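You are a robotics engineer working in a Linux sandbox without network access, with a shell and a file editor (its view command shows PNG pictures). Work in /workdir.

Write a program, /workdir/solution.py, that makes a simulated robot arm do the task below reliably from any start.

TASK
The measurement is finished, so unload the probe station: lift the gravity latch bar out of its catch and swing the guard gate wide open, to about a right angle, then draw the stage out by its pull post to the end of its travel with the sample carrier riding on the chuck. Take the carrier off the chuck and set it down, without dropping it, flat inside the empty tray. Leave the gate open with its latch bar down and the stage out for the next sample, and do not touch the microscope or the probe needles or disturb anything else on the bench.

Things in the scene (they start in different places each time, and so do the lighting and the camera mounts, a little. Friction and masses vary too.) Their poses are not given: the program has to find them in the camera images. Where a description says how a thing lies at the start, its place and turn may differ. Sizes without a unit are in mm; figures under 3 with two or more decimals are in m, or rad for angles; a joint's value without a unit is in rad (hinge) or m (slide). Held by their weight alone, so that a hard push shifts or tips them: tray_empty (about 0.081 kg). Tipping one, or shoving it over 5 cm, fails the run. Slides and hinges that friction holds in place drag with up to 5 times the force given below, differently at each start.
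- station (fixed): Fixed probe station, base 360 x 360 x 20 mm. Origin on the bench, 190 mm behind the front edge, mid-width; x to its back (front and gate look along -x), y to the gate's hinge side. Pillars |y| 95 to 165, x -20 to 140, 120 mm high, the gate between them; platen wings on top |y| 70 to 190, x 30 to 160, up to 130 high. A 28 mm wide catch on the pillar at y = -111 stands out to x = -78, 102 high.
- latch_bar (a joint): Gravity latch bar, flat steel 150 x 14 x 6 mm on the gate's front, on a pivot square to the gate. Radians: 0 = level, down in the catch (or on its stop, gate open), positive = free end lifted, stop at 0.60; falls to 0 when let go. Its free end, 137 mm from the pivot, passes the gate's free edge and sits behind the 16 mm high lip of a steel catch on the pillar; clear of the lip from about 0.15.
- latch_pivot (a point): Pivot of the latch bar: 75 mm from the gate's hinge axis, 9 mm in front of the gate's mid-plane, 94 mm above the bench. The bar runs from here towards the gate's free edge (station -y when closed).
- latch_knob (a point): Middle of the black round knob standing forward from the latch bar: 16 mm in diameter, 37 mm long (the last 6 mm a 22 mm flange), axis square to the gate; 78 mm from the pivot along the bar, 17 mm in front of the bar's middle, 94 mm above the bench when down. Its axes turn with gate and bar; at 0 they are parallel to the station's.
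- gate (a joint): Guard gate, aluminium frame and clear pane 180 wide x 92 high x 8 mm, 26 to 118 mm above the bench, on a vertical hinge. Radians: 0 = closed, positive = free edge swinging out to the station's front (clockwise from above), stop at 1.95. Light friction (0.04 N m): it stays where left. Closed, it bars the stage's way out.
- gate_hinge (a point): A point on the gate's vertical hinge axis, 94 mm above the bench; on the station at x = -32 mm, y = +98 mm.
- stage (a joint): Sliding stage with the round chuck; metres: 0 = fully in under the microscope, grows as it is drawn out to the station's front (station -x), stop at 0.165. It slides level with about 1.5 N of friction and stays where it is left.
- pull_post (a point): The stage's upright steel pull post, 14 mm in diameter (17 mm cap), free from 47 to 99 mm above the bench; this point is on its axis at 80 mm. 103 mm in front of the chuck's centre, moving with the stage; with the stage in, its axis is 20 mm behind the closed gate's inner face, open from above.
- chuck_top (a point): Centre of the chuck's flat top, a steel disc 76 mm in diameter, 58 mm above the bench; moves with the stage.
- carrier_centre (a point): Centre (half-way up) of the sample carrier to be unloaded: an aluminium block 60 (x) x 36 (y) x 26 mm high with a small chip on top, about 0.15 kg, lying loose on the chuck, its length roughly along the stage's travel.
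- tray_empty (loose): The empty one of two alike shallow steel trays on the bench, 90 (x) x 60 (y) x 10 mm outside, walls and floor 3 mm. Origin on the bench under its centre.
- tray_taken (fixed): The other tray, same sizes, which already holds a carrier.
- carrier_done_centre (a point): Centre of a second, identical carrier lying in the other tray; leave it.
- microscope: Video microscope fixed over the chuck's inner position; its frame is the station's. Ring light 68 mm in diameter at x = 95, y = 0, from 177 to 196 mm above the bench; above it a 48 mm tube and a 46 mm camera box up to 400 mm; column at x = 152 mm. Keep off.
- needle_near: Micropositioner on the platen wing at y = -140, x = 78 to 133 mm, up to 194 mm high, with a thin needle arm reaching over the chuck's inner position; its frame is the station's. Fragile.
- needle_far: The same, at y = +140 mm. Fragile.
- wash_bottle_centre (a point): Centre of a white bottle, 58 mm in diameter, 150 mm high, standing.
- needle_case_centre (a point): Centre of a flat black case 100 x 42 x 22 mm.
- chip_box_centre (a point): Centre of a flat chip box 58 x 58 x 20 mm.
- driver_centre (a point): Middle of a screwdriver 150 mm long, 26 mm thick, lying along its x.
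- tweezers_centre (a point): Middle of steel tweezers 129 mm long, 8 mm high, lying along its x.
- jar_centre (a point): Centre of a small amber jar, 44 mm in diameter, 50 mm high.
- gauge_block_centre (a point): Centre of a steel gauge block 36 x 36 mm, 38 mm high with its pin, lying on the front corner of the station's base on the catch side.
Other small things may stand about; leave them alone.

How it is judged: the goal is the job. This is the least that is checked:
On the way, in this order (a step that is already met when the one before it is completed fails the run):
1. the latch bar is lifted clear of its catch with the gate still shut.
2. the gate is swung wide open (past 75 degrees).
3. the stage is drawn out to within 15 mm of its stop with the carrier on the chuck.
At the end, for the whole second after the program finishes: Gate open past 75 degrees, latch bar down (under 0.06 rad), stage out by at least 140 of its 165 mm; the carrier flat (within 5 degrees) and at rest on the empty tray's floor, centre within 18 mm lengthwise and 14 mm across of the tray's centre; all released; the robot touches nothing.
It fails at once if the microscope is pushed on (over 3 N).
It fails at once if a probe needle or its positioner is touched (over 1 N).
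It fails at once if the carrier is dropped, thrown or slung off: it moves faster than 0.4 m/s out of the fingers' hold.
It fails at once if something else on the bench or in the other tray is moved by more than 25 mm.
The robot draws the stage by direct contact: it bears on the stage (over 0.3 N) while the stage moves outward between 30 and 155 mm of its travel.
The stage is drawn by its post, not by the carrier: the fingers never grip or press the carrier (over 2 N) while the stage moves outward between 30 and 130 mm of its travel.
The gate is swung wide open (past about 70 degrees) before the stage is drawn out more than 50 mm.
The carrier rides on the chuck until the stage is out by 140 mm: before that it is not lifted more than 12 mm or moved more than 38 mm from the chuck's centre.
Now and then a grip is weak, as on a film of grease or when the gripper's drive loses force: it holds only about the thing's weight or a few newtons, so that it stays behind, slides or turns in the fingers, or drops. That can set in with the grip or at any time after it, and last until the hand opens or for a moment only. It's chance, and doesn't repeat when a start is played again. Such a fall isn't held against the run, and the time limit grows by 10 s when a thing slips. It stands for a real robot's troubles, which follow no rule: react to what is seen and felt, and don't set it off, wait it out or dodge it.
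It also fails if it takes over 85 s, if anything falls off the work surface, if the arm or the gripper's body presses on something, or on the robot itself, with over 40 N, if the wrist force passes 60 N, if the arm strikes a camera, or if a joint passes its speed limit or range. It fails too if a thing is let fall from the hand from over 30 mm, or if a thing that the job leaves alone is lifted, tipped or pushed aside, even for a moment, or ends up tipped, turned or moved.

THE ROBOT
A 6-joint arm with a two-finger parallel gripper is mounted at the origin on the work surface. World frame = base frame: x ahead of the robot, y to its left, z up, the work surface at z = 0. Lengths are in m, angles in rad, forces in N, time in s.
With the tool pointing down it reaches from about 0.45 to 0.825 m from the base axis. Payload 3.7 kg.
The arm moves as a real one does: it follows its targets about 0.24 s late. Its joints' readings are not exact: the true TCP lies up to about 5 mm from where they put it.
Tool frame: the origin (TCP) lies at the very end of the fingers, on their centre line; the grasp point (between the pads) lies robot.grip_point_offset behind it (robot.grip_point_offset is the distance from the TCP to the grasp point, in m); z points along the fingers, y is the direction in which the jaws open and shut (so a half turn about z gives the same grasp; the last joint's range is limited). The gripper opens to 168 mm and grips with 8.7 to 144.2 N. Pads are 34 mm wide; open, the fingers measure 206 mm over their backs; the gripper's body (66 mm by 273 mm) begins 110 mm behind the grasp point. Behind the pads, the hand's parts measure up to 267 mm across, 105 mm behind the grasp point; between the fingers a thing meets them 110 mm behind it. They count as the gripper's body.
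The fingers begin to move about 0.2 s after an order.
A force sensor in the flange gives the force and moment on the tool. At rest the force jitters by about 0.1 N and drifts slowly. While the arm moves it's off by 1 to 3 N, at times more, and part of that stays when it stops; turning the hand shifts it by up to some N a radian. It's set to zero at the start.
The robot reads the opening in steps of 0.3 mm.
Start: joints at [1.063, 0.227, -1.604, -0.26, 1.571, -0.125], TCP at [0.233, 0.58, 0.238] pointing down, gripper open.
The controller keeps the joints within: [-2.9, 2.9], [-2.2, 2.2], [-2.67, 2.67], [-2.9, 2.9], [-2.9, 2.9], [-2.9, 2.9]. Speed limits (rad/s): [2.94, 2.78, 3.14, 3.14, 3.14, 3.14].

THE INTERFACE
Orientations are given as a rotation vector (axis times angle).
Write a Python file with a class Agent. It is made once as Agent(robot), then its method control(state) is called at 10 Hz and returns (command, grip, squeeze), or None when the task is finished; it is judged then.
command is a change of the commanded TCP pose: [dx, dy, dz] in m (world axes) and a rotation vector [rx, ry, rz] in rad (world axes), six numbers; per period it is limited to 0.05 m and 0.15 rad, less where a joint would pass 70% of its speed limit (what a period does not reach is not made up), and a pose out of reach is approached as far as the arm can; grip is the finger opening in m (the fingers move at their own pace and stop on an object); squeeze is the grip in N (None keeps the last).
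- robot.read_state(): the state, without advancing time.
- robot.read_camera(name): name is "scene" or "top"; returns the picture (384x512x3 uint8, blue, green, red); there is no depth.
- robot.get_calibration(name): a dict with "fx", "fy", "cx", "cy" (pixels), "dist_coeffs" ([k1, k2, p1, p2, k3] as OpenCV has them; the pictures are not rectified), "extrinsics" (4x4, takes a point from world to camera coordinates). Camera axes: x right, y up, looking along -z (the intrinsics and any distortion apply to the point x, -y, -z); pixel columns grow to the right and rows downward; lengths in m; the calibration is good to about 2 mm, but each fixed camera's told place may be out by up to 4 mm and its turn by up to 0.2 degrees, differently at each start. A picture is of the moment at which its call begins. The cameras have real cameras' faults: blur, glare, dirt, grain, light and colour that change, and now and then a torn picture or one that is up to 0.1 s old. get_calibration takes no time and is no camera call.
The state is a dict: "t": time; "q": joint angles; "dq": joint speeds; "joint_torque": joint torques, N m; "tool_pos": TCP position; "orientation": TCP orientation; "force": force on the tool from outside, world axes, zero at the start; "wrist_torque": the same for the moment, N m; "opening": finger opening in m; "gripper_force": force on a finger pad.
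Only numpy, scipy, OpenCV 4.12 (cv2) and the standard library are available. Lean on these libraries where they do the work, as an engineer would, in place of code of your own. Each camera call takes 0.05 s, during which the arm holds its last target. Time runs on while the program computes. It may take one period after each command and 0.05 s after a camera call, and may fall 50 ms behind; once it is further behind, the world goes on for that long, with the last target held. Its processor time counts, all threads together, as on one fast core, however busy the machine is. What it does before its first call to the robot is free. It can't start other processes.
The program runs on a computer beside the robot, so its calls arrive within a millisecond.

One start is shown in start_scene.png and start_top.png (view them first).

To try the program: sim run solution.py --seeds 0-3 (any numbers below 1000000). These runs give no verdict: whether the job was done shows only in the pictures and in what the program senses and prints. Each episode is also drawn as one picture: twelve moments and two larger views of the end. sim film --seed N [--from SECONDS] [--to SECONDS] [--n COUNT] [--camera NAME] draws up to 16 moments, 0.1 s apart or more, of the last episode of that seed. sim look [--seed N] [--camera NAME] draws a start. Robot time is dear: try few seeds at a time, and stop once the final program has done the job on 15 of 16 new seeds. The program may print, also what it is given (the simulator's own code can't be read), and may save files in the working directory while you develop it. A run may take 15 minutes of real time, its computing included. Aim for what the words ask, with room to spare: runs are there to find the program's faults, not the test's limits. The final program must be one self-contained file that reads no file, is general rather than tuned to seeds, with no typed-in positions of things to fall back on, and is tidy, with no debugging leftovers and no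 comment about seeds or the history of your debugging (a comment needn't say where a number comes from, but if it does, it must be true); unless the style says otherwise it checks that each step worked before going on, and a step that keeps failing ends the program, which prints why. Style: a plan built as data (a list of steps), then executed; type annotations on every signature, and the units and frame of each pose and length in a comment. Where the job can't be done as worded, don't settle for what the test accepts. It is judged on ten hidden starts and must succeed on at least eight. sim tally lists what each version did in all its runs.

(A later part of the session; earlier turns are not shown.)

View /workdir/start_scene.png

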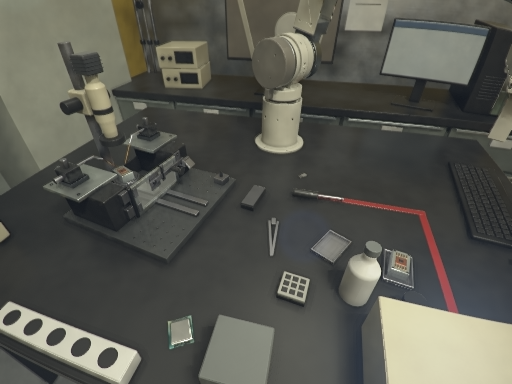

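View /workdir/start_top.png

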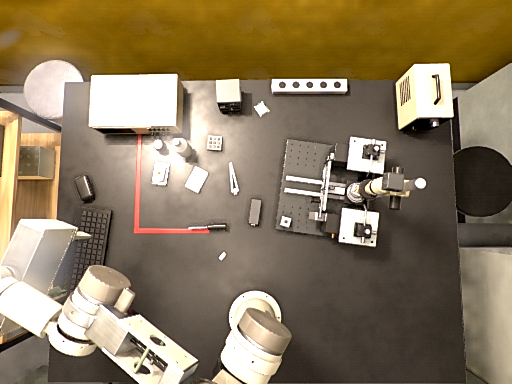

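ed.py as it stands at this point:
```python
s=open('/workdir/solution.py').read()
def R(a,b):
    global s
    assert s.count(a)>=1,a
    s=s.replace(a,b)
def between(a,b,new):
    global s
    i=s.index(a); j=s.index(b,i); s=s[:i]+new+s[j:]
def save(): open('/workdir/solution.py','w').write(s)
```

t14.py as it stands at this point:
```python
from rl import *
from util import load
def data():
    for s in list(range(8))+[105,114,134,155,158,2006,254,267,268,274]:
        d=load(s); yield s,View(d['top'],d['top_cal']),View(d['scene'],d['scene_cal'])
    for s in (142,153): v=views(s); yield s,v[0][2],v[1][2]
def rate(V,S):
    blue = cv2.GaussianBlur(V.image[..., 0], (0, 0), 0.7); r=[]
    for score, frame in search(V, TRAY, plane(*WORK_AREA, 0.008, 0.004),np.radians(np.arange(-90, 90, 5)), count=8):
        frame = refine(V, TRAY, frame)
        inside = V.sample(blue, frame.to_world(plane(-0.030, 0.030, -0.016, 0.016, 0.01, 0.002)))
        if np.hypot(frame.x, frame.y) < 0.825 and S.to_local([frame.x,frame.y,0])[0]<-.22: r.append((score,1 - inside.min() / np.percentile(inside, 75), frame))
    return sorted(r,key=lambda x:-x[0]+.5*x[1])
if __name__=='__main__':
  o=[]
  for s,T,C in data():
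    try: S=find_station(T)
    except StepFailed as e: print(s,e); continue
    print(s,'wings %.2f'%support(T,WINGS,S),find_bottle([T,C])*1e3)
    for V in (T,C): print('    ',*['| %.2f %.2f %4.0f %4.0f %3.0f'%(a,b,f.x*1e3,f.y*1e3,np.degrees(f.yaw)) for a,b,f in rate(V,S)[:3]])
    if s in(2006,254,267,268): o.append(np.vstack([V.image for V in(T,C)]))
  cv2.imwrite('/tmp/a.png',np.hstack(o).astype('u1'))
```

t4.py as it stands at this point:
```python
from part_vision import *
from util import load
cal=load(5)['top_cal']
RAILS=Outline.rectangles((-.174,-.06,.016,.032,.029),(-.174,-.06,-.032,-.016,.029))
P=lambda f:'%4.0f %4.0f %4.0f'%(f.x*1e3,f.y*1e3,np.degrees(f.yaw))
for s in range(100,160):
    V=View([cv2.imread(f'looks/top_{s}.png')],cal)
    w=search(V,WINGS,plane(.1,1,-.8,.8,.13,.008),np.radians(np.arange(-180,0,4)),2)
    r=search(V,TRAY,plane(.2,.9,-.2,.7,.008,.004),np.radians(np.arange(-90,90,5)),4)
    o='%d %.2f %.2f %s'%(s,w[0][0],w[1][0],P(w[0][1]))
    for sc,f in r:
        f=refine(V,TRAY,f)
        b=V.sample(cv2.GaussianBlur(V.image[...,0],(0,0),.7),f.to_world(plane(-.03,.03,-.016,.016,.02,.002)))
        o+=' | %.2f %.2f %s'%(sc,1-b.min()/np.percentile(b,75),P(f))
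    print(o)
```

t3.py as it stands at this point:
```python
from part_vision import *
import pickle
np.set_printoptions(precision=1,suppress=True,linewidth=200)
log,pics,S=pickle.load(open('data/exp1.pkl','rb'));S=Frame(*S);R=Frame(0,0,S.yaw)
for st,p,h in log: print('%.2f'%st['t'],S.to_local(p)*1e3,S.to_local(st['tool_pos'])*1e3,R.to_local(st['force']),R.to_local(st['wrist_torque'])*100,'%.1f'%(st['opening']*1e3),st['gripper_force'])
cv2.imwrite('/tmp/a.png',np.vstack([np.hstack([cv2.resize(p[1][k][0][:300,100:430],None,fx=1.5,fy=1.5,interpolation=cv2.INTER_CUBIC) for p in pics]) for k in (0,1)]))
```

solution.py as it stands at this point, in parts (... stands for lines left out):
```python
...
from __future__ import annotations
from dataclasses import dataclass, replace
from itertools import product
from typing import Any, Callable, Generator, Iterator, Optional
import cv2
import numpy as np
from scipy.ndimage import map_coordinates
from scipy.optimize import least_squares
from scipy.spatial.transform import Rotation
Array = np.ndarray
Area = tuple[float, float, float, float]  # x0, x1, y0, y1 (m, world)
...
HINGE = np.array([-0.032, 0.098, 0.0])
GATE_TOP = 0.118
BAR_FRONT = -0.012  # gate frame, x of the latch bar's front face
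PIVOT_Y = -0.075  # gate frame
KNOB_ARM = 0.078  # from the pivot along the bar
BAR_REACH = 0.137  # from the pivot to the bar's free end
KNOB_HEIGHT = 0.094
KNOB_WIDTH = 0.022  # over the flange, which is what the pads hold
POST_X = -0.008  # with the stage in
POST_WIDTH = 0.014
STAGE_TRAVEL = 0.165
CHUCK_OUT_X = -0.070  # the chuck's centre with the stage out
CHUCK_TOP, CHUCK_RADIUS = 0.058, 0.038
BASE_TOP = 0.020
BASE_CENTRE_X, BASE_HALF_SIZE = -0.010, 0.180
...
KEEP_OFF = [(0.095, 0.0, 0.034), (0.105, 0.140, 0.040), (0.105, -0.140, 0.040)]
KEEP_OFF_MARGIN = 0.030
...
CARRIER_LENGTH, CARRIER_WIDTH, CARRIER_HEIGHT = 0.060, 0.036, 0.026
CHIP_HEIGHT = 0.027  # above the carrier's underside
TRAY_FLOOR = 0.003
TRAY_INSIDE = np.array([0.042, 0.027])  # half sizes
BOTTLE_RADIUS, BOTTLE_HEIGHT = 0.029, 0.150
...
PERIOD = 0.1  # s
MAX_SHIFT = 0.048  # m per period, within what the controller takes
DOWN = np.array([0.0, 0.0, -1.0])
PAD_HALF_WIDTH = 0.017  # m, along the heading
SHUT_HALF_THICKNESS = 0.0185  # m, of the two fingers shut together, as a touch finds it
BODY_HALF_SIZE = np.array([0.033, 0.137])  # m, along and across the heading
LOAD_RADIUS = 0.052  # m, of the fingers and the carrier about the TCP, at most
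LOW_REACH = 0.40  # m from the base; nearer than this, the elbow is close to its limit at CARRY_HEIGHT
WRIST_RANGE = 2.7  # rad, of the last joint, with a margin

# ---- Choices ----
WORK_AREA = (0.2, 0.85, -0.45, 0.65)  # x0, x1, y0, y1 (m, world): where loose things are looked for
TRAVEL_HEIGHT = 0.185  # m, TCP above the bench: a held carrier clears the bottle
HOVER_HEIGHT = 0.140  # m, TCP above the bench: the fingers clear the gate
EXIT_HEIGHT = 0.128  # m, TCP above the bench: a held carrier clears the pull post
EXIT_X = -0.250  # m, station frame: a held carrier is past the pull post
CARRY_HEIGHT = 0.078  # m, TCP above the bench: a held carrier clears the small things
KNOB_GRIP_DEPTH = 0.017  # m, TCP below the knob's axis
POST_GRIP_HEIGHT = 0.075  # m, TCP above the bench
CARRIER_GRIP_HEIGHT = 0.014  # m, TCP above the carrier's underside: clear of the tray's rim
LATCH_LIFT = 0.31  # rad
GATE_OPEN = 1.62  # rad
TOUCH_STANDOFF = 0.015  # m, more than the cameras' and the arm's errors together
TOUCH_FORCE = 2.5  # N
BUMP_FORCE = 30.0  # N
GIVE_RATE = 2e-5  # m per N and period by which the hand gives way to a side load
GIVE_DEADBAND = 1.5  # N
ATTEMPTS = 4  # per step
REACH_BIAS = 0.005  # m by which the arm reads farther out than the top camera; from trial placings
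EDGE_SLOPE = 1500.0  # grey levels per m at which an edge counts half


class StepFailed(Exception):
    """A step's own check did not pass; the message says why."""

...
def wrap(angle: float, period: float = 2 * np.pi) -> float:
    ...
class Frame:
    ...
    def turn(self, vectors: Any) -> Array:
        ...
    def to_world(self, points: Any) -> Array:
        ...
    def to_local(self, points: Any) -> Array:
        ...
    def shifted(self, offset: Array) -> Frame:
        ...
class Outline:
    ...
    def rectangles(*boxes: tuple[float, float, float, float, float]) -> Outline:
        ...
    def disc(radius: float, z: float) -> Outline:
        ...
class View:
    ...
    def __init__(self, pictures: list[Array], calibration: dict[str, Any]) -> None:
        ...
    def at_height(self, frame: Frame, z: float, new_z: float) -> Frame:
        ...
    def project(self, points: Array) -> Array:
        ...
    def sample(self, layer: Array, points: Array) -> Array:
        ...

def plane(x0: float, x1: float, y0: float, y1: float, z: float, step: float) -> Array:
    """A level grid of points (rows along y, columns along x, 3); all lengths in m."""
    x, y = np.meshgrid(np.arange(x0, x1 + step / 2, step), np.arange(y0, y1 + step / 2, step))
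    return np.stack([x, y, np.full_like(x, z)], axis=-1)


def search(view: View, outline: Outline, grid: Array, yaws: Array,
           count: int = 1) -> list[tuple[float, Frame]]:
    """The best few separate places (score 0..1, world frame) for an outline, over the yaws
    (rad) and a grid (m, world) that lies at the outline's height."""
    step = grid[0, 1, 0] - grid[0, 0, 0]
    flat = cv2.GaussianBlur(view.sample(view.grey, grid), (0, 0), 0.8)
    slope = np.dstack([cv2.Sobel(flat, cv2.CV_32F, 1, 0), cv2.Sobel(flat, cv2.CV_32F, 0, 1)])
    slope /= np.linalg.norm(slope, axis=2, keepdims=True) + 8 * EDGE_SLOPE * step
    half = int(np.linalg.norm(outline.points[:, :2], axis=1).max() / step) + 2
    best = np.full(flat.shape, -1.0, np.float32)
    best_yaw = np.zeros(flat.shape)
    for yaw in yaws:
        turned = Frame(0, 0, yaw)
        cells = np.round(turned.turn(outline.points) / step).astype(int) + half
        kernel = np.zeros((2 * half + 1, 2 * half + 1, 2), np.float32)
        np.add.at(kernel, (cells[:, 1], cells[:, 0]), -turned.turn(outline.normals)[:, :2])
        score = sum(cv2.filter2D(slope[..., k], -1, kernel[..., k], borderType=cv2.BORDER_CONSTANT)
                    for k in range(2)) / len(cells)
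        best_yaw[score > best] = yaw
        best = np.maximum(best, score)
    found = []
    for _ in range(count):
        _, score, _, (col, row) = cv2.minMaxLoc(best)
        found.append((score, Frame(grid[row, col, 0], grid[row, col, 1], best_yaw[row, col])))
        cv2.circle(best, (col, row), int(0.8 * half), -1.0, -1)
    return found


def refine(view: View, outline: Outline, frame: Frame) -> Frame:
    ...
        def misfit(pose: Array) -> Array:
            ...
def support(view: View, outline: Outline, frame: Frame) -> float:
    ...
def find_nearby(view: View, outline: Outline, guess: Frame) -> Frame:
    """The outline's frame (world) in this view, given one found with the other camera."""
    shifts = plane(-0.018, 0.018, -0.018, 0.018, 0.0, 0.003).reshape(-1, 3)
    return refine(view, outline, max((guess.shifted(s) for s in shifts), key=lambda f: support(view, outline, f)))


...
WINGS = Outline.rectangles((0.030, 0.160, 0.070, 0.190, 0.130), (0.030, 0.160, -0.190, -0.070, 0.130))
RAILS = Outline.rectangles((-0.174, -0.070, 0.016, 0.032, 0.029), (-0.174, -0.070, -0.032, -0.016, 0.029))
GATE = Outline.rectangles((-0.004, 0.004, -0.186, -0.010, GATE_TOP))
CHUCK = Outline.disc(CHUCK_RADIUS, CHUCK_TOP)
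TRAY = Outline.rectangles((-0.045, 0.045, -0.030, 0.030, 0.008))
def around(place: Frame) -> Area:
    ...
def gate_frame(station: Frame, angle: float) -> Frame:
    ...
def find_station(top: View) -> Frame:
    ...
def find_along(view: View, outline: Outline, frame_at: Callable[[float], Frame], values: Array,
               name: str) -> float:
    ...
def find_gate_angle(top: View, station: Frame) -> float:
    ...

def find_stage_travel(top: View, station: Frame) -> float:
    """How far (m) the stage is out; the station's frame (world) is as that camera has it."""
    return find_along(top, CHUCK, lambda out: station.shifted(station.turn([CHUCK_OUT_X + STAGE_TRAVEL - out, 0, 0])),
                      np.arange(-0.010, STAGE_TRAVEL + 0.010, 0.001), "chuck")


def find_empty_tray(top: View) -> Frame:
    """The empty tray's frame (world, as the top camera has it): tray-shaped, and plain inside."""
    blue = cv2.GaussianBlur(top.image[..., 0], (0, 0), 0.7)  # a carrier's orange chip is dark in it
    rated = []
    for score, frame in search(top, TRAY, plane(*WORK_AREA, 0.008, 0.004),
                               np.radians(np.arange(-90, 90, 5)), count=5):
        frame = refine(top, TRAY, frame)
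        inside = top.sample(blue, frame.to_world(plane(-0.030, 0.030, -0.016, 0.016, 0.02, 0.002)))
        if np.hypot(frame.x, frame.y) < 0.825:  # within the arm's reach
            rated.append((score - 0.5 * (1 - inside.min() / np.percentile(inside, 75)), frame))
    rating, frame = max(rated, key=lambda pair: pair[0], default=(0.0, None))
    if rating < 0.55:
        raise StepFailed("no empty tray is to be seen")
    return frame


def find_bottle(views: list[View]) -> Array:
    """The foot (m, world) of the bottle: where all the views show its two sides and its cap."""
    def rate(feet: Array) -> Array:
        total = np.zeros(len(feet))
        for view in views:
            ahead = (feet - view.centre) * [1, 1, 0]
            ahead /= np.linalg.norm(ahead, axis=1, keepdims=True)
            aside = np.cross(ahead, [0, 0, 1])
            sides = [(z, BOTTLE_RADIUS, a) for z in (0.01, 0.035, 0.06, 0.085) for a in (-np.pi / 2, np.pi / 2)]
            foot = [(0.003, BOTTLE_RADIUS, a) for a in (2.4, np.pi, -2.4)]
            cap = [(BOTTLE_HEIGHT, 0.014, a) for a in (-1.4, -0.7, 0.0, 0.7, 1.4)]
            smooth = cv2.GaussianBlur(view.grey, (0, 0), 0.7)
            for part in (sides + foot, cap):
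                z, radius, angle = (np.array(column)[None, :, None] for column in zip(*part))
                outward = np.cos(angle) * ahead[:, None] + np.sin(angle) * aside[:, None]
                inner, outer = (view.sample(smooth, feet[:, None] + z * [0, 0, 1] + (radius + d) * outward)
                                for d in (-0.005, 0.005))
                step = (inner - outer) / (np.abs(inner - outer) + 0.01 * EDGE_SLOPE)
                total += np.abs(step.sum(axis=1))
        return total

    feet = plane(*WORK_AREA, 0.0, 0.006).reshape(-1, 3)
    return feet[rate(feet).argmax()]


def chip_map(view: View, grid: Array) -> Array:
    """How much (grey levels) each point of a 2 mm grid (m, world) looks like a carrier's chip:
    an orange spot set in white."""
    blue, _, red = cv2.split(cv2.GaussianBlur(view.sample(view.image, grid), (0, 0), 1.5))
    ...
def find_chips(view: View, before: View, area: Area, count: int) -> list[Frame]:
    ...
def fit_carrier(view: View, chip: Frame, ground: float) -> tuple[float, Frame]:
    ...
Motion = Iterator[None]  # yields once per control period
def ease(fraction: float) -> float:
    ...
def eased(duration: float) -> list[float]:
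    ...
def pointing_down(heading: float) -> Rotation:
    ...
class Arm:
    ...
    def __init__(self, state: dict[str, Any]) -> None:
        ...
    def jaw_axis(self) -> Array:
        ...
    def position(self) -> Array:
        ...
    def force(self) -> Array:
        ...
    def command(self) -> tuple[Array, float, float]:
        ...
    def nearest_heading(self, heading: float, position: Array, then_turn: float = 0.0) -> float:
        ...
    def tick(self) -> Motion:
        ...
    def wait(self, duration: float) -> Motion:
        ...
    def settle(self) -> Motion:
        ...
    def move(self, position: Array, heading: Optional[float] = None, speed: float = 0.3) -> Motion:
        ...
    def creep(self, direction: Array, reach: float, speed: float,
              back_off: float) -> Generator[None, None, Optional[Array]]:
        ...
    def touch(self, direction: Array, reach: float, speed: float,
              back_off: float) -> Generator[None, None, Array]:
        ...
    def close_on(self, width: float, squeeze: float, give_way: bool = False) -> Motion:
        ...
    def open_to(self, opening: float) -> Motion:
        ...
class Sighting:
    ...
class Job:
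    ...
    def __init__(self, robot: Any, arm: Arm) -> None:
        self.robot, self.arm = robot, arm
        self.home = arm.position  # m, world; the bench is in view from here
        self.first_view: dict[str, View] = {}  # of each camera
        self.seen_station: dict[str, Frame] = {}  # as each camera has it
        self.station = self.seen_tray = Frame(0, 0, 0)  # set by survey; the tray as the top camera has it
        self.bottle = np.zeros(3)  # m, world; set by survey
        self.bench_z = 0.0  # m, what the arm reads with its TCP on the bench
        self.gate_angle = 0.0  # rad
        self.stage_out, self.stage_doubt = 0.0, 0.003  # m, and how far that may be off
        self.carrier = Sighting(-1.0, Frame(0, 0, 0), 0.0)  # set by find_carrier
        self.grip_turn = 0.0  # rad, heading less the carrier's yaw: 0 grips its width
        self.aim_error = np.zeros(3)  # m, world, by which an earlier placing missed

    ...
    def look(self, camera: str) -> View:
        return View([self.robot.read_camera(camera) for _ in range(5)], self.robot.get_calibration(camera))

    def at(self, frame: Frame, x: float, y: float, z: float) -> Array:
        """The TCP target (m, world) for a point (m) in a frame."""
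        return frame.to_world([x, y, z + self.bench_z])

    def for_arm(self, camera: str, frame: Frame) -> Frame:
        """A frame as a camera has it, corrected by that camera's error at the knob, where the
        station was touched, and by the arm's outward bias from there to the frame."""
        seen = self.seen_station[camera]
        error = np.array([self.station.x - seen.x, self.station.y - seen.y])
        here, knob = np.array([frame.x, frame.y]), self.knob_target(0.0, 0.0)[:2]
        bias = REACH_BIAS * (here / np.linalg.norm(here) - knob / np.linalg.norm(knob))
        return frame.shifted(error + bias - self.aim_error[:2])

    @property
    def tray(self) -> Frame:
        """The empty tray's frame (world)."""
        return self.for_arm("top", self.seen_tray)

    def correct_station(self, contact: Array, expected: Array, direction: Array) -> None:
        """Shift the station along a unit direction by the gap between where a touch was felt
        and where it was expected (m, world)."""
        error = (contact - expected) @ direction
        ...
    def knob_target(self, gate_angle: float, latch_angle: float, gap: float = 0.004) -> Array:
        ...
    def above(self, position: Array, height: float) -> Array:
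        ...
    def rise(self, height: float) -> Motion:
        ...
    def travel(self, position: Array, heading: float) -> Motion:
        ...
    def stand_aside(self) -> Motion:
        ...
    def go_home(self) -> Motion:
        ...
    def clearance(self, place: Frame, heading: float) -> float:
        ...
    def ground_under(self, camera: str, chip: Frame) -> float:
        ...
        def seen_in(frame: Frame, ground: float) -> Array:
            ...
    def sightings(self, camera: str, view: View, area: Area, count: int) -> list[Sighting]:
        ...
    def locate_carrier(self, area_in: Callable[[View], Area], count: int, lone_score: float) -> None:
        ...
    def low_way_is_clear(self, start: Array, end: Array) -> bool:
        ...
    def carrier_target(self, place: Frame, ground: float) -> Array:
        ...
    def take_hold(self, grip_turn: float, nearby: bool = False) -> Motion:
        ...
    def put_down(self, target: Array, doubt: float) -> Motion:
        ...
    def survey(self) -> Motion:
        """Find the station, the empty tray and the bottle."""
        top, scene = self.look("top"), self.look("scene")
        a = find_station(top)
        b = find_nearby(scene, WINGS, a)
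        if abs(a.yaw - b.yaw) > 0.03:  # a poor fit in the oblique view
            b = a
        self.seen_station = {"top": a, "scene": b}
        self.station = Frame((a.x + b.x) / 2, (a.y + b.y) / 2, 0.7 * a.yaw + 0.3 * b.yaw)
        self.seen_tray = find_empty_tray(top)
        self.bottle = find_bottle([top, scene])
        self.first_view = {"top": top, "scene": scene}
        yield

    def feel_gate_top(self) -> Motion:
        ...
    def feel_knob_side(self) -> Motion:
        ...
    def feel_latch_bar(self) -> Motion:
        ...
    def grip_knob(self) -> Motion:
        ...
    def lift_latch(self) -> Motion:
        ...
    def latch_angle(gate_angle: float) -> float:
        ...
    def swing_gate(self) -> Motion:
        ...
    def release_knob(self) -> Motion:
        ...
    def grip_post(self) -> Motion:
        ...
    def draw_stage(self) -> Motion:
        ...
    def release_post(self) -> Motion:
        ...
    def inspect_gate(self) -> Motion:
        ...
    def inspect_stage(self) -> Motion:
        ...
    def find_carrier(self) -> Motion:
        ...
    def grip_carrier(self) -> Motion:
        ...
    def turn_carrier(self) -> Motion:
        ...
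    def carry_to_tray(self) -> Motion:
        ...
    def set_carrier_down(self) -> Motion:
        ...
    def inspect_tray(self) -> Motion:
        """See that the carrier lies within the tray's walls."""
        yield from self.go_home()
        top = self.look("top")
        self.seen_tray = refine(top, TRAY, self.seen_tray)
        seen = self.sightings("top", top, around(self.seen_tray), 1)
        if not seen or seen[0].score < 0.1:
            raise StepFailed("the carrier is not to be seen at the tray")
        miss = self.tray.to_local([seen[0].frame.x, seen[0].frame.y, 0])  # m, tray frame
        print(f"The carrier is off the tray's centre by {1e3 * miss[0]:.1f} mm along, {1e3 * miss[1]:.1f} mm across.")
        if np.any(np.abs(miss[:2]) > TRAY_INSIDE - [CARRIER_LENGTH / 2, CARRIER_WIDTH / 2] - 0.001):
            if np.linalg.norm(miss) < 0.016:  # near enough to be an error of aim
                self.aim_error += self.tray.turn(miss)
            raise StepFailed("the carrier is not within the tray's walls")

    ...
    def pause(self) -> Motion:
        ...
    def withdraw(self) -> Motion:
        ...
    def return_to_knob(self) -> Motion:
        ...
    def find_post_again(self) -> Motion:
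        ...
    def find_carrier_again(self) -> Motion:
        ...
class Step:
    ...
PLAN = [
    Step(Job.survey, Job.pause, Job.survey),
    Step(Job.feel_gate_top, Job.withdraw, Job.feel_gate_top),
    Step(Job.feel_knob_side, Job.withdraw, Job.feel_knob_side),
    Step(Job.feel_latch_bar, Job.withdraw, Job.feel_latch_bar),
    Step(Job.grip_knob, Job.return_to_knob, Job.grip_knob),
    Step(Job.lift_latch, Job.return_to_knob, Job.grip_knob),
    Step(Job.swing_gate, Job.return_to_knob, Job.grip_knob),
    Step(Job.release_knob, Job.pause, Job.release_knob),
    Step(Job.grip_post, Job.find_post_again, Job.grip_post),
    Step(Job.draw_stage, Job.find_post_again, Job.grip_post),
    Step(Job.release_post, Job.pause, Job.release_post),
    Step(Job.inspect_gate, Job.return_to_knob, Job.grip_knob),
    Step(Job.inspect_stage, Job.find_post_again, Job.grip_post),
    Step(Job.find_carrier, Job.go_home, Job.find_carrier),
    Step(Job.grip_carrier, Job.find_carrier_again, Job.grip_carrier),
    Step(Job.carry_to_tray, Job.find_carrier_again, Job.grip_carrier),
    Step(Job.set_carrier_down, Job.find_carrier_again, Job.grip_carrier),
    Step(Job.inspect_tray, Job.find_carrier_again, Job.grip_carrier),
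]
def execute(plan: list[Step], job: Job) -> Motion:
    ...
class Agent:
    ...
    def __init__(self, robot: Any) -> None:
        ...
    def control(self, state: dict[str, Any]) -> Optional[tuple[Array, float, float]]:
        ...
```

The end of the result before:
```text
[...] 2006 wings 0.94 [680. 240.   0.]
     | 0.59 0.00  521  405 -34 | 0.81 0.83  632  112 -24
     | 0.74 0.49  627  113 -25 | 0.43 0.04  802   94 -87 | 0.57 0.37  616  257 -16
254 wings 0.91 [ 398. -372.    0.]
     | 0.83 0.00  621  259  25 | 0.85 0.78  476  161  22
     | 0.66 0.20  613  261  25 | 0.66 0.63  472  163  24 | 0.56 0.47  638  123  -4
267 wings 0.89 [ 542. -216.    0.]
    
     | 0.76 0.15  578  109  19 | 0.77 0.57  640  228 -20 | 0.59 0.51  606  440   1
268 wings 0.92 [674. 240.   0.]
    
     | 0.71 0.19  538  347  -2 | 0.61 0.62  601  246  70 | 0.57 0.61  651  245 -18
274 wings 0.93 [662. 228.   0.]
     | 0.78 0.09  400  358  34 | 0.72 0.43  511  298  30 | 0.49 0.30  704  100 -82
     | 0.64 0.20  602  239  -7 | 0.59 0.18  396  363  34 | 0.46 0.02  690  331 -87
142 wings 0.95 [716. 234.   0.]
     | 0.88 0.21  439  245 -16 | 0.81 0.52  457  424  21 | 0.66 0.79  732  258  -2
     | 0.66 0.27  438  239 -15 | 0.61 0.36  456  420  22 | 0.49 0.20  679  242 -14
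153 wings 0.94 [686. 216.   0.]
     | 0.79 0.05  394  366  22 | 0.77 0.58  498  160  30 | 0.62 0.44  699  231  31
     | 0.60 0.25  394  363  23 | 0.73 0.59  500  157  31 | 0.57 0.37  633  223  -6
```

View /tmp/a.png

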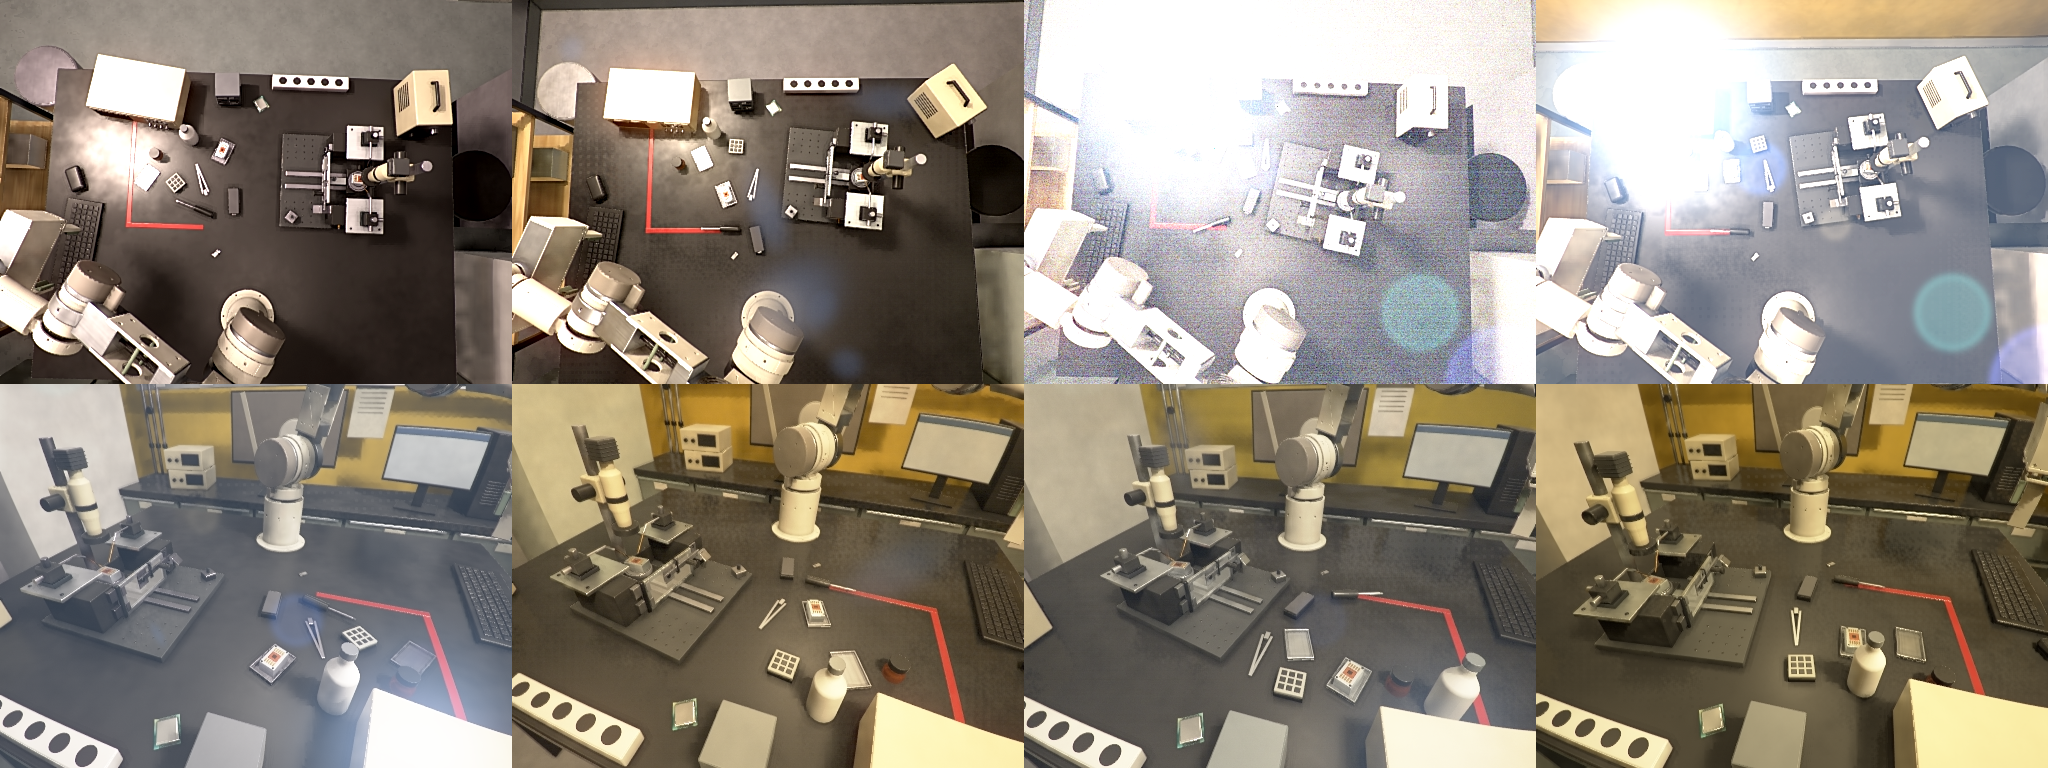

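```bash
cd /workdir; python3 - <<'E'
from ed import *
R('''def search(view: View, outline: Outline, grid: Array, yaws: Array,
           count: int = 1) -> list[tuple[float, Frame]]:
    """The best few separate places (score 0..1, world frame) for an outline, over the yaws
    (rad) and a grid (m, world) that lies at the outline's height."""''','''def search(view: View, outline: Outline, grid: Array, yaws: Array, count: int = 1,
           allowed: Optional[Array] = None) -> list[tuple[float, Frame]]:
    """The best few separate places (score 0..1, world frame) for an outline, over the yaws
    (rad) and the allowed points of a grid (m, world) that lies at the outline's height."""''')
R('''        best = np.maximum(best, score)
''','''        best = np.maximum(best, score)
    if allowed is not None:
        best[~allowed] = -1.0
''')
between("def find_empty_tray","    def rate(feet",'''def on_open_bench(points: Array, station: Frame) -> Array:
    """Which of the points (..., 3; m, world) lie within the arm's reach and off the station."""
    from_base = np.abs(station.to_local(points)[..., :2] - [BASE_CENTRE_X, 0]).max(axis=-1)
    return (from_base > BASE_HALF_SIZE + 0.025) & (np.hypot(points[..., 0], points[..., 1]) < REACH)


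def find_empty_tray(views: dict[str, View], station: Frame, bottle: Array) -> tuple[str, Frame]:
    """The camera that shows the empty tray, and the tray's frame (world) as it has it: the thing
    that is tray-shaped, plain inside, not the bottle (foot in m, world), and has no chip on it.
    The scene camera serves where glare blinds the top one."""
    grid = plane(*WORK_AREA, 0.008, 0.004)
    allowed = on_open_bench(grid, station) & (station.to_local(grid)[..., 0] < 0)
    for camera, least_rating in (("top", 0.55), ("scene", 0.58)):
        view, rated = views[camera], []
        blue = cv2.GaussianBlur(view.image[..., 0], (0, 0), 0.7)  # a carrier's orange chip is dark in it
        for score, frame in search(view, TRAY, grid, np.radians(np.arange(-90, 90, 5)), 5, allowed):
            frame = refine(view, TRAY, frame)
            inside = view.sample(blue, frame.to_world(plane(-0.030, 0.030, -0.016, 0.016, 0.02, 0.002)))
            sight_line = (view.at_height(frame, 0.008, z) for z in np.linspace(0, 0.1, 11))
            is_bottle = any(np.hypot(p.x - bottle[0], p.y - bottle[1]) < BOTTLE_RADIUS for p in sight_line)
            near = plane(*around(frame), TRAY_FLOOR + CHIP_HEIGHT, 0.002)
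            has_chip = any(chip_map(v, near)[17:-17, 17:-17].max() > 35 for v in views.values())
            if not is_bottle and not has_chip:
                rated.append((score - 0.5 * (1 - inside.min() / np.percentile(inside, 75)), frame))
        rating, frame = max(rated, key=lambda pair: pair[0], default=(0.0, None))
        if rating > least_rating:
            return camera, frame
    raise StepFailed("no empty tray is to be seen")


def find_bottle(views: list[View], station: Frame) -> Array:
    """The foot (m, world) of the bottle: where all the views show its two sides and its cap."""
''')
R("reshape(-1, 3)\n    return feet[rate","reshape(-1, 3)\n    feet = feet[on_open_bench(feet, station) & (station.to_local(feet)[:, 0] < 0)]\n    return feet[rate")
R('''lie within the arm's reach and off the station."""
    from_base = np.abs(station.to_local(points)[..., :2] - [BASE_CENTRE_X, 0]).max(axis=-1)
    return (from_base > BASE_HALF_SIZE + 0.025) & (np.hypot(points[..., 0], points[..., 1]) < REACH)''','''lie before the station and within the arm's reach."""
    before = station.to_local(points)[..., 0] < BASE_CENTRE_X - BASE_HALF_SIZE - 0.025
    return before & (np.hypot(points[..., 0], points[..., 1]) < REACH)''')
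R(" & (station.to_local(feet)[:, 0] < 0)","");R(" & (station.to_local(grid)[..., 0] < 0)","")
R("LOW_REACH = ","REACH = 0.825  # m from the base\nLOW_REACH = ")
between("        self.seen_tray = find_empty_tray","        yield\n",'''        self.first_view = {"top": top, "scene": scene}
        self.bottle = find_bottle([top, scene], self.station)
        self.tray_camera, self.seen_tray = find_empty_tray(self.first_view, self.station, self.bottle)
''')
R("        self.station = self.seen_tray = Frame(0, 0, 0)  # set by survey; the tray as the top camera has it\n",
'''        self.station = Frame(0, 0, 0)  # set by survey
        self.tray_camera, self.seen_tray = "top", Frame(0, 0, 0)  # set by survey; as that camera has it
''')
R('self.for_arm("top", self.seen_tray)','self.for_arm(self.tray_camera, self.seen_tray)')
between("    def for_arm(","    @property\n    def tray",'''    def for_arm(self, camera: str, frame: Frame) -> Frame:
        """A frame as a camera has it, corrected by that camera's error at the knob, where the
        station was touched, and by the arm's outward bias from there to the frame."""
        here, knob = np.array([frame.x, frame.y, 0]), self.knob_target(0.0, 0.0) * [1, 1, 0]
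        outward = here / np.linalg.norm(here)
        if camera == "scene" and on_open_bench(here, self.station):
            # An oblique view's error at the station says little about its error elsewhere.
            return frame.shifted(SCENE_REACH_BIAS * outward - self.aim_error)
        seen = self.seen_station[camera]
        error = np.array([self.station.x - seen.x, self.station.y - seen.y, 0])
        return frame.shifted(error + TOP_REACH_BIAS * (outward - knob / np.linalg.norm(knob)) - self.aim_error)

''')
R("REACH_BIAS = 0.005  # m by which the arm reads farther out than the top camera; from trial placings","# How much farther out (m) the arm reads than each camera sees; measured in trial placings.\nTOP_REACH_BIAS, SCENE_REACH_BIAS = 0.005, 0.003")
R('''        top = self.look("top")
        self.seen_tray = refine(top, TRAY, self.seen_tray)
        seen = self.sightings("top", top, around(self.seen_tray), 1)''','''        view = self.look(self.tray_camera)
        self.seen_tray = refine(view, TRAY, self.seen_tray)
        seen = self.sightings(self.tray_camera, view, around(self.seen_tray), 1)''')
save()
E
cat > t15.py <<'E'
from t14 import *
o=[]
for s,T,C in data():
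    S=find_station(T); b=find_bottle([T,C],S); c,f=find_empty_tray({'top':T,'scene':C},S,b)
    near = plane(*around(f), .03, 0.002)
    print(s,b*1e3,c,'%4.0f %4.0f %3.0f'%(f.x*1e3,f.y*1e3,np.degrees(f.yaw)),'chip',[int(chip_map(v, near)[17:-17, 17:-17].max()) for v in(T,C)])
cal=load(5)['top_cal']; bad=0
for s in range(100,300):
    T=View([cv2.imread(f'looks/top_{s}.png')],cal)
    try:
        S=refine(T,WINGS,search(T, WINGS, plane(0.1, 1.0, -0.8, 0.8, 0.130, 0.008),np.radians(np.arange(-180, 0, 3)))[0][1])
        x, y, _ = S.to_world([0.190, 0, 0]); S=max(S, Frame(x, y, S.yaw + np.pi), key=lambda f: support(T, RAILS, f))
        c,f=find_empty_tray({'top':T,'scene':T},S,find_bottle([T],S))
        a=T.sample(T.image,f.to_world(plane(-.07,.07,-.05,.05,.008,.0015))).astype('u1').copy(); cv2.putText(a,str(s),(0,10),0,.35,(0,160,0)); o.append(a)
        if not -115<np.degrees(S.yaw)<-60: print(s,'station',S)
    except StepFailed as e: print(s,e)
while len(o)%20:o.append(o[0]*0)
cv2.imwrite('/tmp/a.png',np.vstack([np.hstack(o[i:i+20]) for i in range(0,len(o),20)]))
E
python3 t15.py
```

View /tmp/a.png

```text
0 [656. 270.   0.] top  439  381 -23 chip [3, 8]
1 [644. 246.   0.] top  465  218  -3 chip [0, 0]
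2 [704. 210.   0.] top  571  357   9 chip [0, 0]
3 [530. 342.   0.] top  565  247  32 chip [0, 0]
4 [704. 228.   0.] top  592  124  -9 chip [1, 0]
5 [674. 240.   0.] top  564  272  23 chip [0, 5]
6 [674. 234.   0.] top  392  317  19 chip [8, 29]
7 [686. 222.   0.] top  383  282   2 chip [1, 8]
105 [572. 402.   0.] top  585  306   0 chip [0, 0]
114 [704. 198.   0.] top  621  269  34 chip [0, 3]
134 [644. 270.   0.] top  374  262 -32 chip [6, 6]
155 [638. 228.   0.] top  596  341 -20 chip [5, 3]
158 [644. 240.   0.] top  549  191 -29 chip [1, 2]
2006 [680. 240.   0.] top  521  405 -34 chip [5, 0]
254 [716. 216.   0.] top  621  259  25 chip [0, 3]
Traceback (most recent call last):
  File "/workdir/t15.py", line 4, in <module>
    S=find_station(T); b=find_bottle([T,C],S); c,f=find_empty_tray({'top':T,'scene':C},S,b)
                                                   ~~~~~~~~~~~~~~~^^^^^^^^^^^^^^^^^^^^^^^^^
  File "/workdir/solution.py", line 348, in find_empty_tray
    raise StepFailed("no empty tray is to be seen")
solution.StepFailed: no empty tray is to be seen
```

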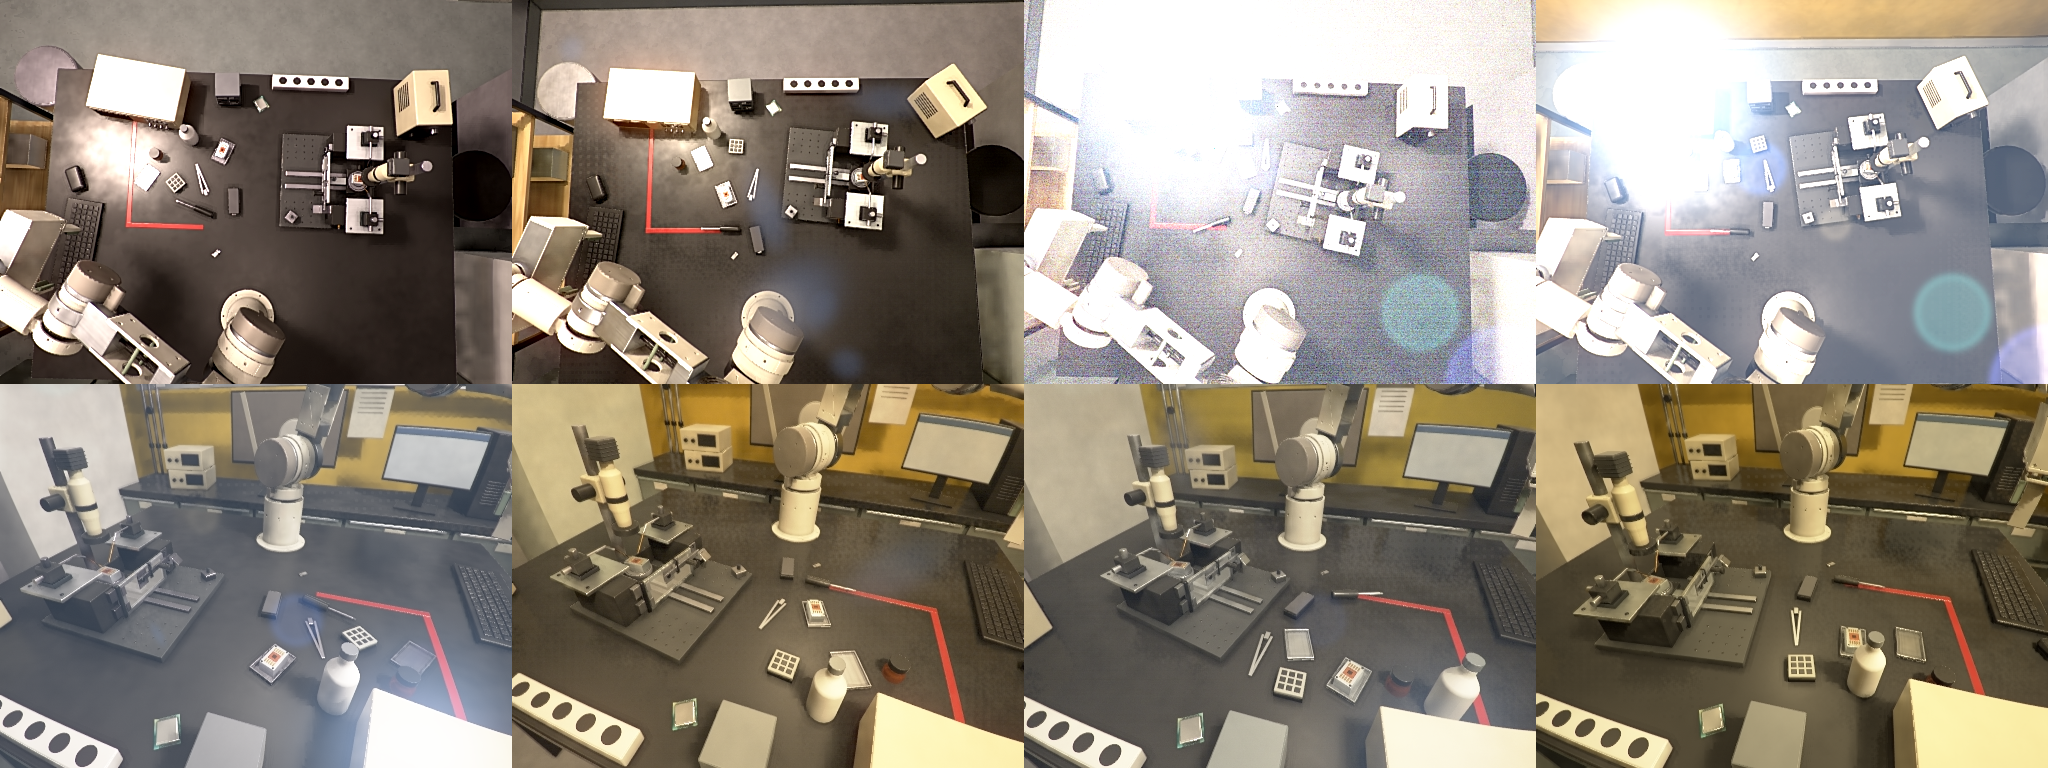

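```bash
cd /workdir; python3 - <<'E'
from ed import *
R("-0.016, 0.016, 0.02, 0.002)","-0.016, 0.016, 0.01, 0.002)")
R('''            near = plane(*around(frame), TRAY_FLOOR + CHIP_HEIGHT, 0.002)
            has_chip = any(chip_map(v, near)[17:-17, 17:-17].max() > 35 for v in views.values())
''','''            near = plane(*around(frame), TRAY_FLOOR + CHIP_HEIGHT, 0.002)
            middle = np.hypot(near[..., 0] - frame.x, near[..., 1] - frame.y) < 0.010
            has_chip = any(chip_map(v, near)[middle].max() > 40 for v in views.values())
''')
save()
E
sed -i 's/\[17:-17, 17:-17\]/[20:-20,20:-20]/' t15.py; python3 t15.py
```

View /tmp/a.png

```text
0 [656. 270.   0.] top  439  381 -23 chip [1, 4]
1 [644. 246.   0.] top  465  218  -3 chip [0, 0]
2 [704. 210.   0.] top  571  357   9 chip [0, 0]
3 [530. 342.   0.] top  565  247  32 chip [0, 0]
4 [704. 228.   0.] top  592  124  -9 chip [1, 0]
5 [674. 240.   0.] top  564  272  23 chip [0, 2]
6 [674. 234.   0.] top  392  317  19 chip [7, 7]
7 [686. 222.   0.] top  383  282   2 chip [1, 8]
105 [572. 402.   0.] top  585  306   0 chip [0, 0]
114 [704. 198.   0.] top  621  269  34 chip [0, 2]
134 [644. 270.   0.] top  374  262 -32 chip [6, 3]
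155 [638. 228.   0.] top  596  341 -20 chip [5, 2]
158 [644. 240.   0.] top  549  191 -29 chip [0, 2]
2006 [680. 240.   0.] top  521  405 -34 chip [0, 0]
254 [716. 216.   0.] top  621  259  25 chip [0, 1]
Traceback (most recent call last):
  File "/workdir/t15.py", line 4, in <module>
    S=find_station(T); b=find_bottle([T,C],S); c,f=find_empty_tray({'top':T,'scene':C},S,b)
                                                   ~~~~~~~~~~~~~~~^^^^^^^^^^^^^^^^^^^^^^^^^
  File "/workdir/solution.py", line 349, in find_empty_tray
    raise StepFailed("no empty tray is to be seen")
solution.StepFailed: no empty tray is to be seen
```

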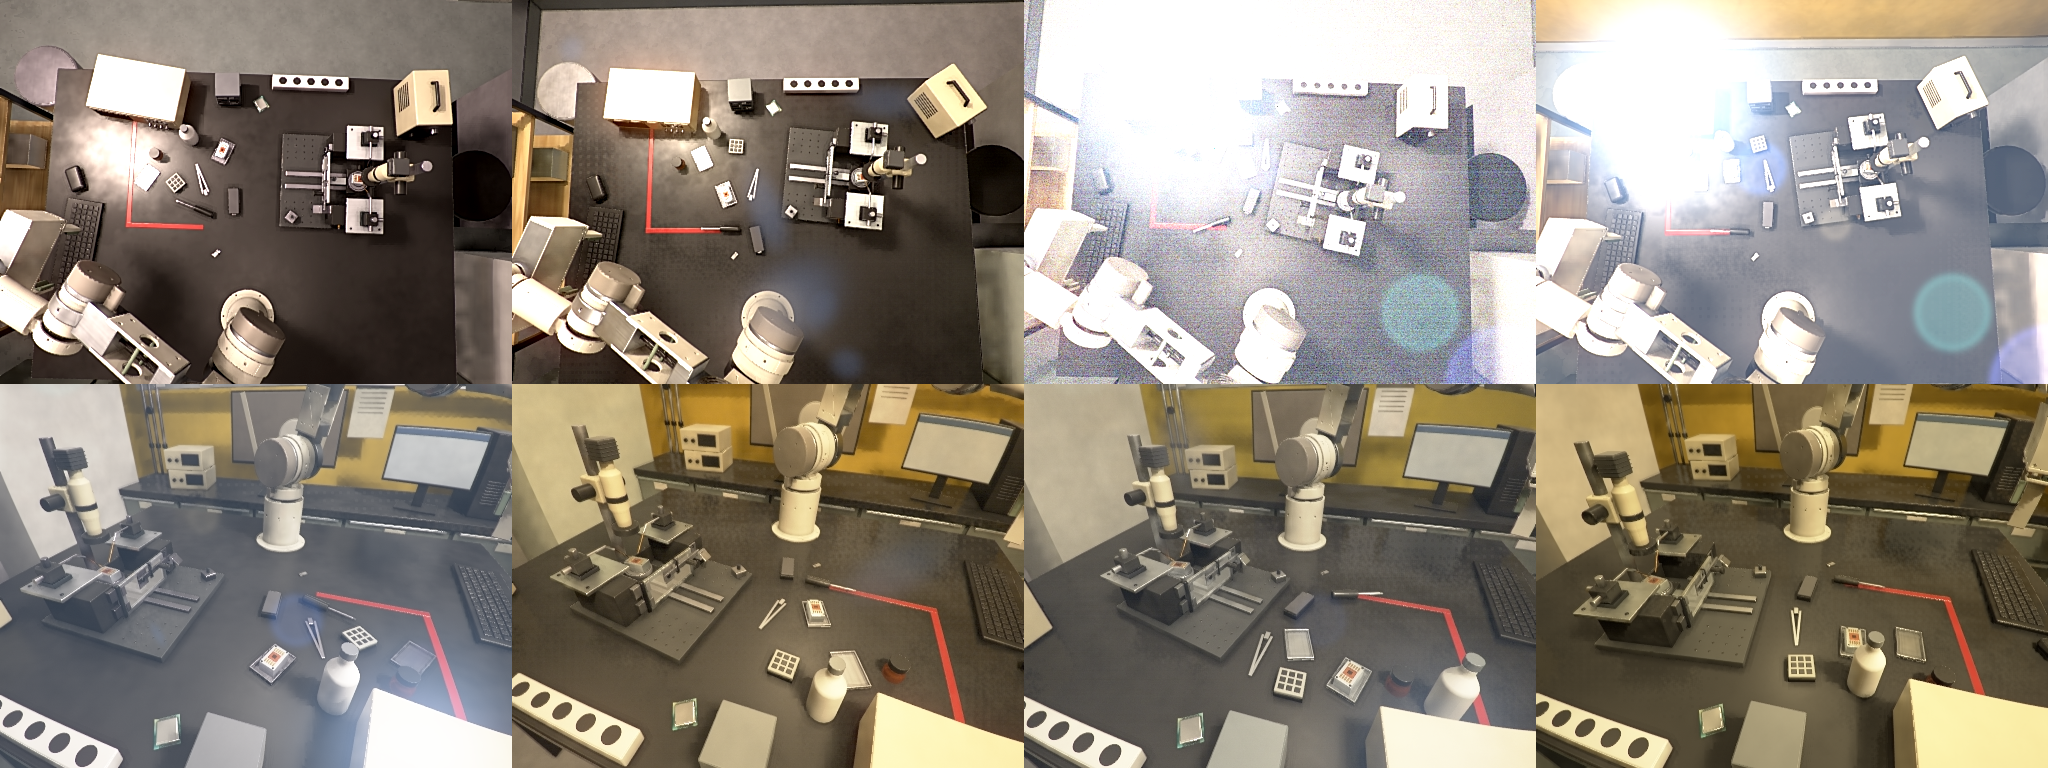

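```bash
cd /workdir; python3 - <<'E'
from ed import *
between("def on_open_bench","def find_empty_tray",'''def on_open_bench(points: Array, station: Frame) -> Array:
    """Which of the points (..., 3; m, world) lie before the station."""
    return station.to_local(points)[..., 0] < BASE_CENTRE_X - BASE_HALF_SIZE - 0.025


''')
R("allowed = on_open_bench(grid, station)","allowed = on_open_bench(grid, station) & (np.hypot(grid[..., 0], grid[..., 1]) < REACH)")
save()
E
rm /tmp/a.png; python3 t15.py
```

```text
0 [656. 270.   0.] top  439  381 -23 chip [1, 4]
1 [644. 246.   0.] top  465  218  -3 chip [0, 0]
2 [704. 210.   0.] top  571  357   9 chip [0, 0]
3 [530. 342.   0.] top  565  247  32 chip [0, 0]
4 [704. 228.   0.] top  592  124  -9 chip [1, 0]
5 [674. 240.   0.] top  564  272  23 chip [0, 2]
6 [674. 234.   0.] top  392  317  19 chip [7, 7]
7 [686. 222.   0.] top  383  282   2 chip [1, 8]
105 [572. 402.   0.] top  585  306   0 chip [0, 0]
114 [704. 198.   0.] top  621  269  34 chip [0, 2]
134 [644. 270.   0.] top  374  262 -32 chip [6, 3]
155 [638. 228.   0.] top  596  341 -20 chip [5, 2]
158 [644. 240.   0.] top  549  191 -29 chip [0, 2]
2006 [680. 240.   0.] top  521  405 -34 chip [0, 0]
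254 [716. 216.   0.] top  621  259  25 chip [0, 1]
Traceback (most recent call last):
  File "/workdir/t15.py", line 4, in <module>
    S=find_station(T); b=find_bottle([T,C],S); c,f=find_empty_tray({'top':T,'scene':C},S,b)
                                                   ~~~~~~~~~~~~~~~^^^^^^^^^^^^^^^^^^^^^^^^^
  File "/workdir/solution.py", line 348, in find_empty_tray
    raise StepFailed("no empty tray is to be seen")
solution.StepFailed: no empty tray is to be seen
```

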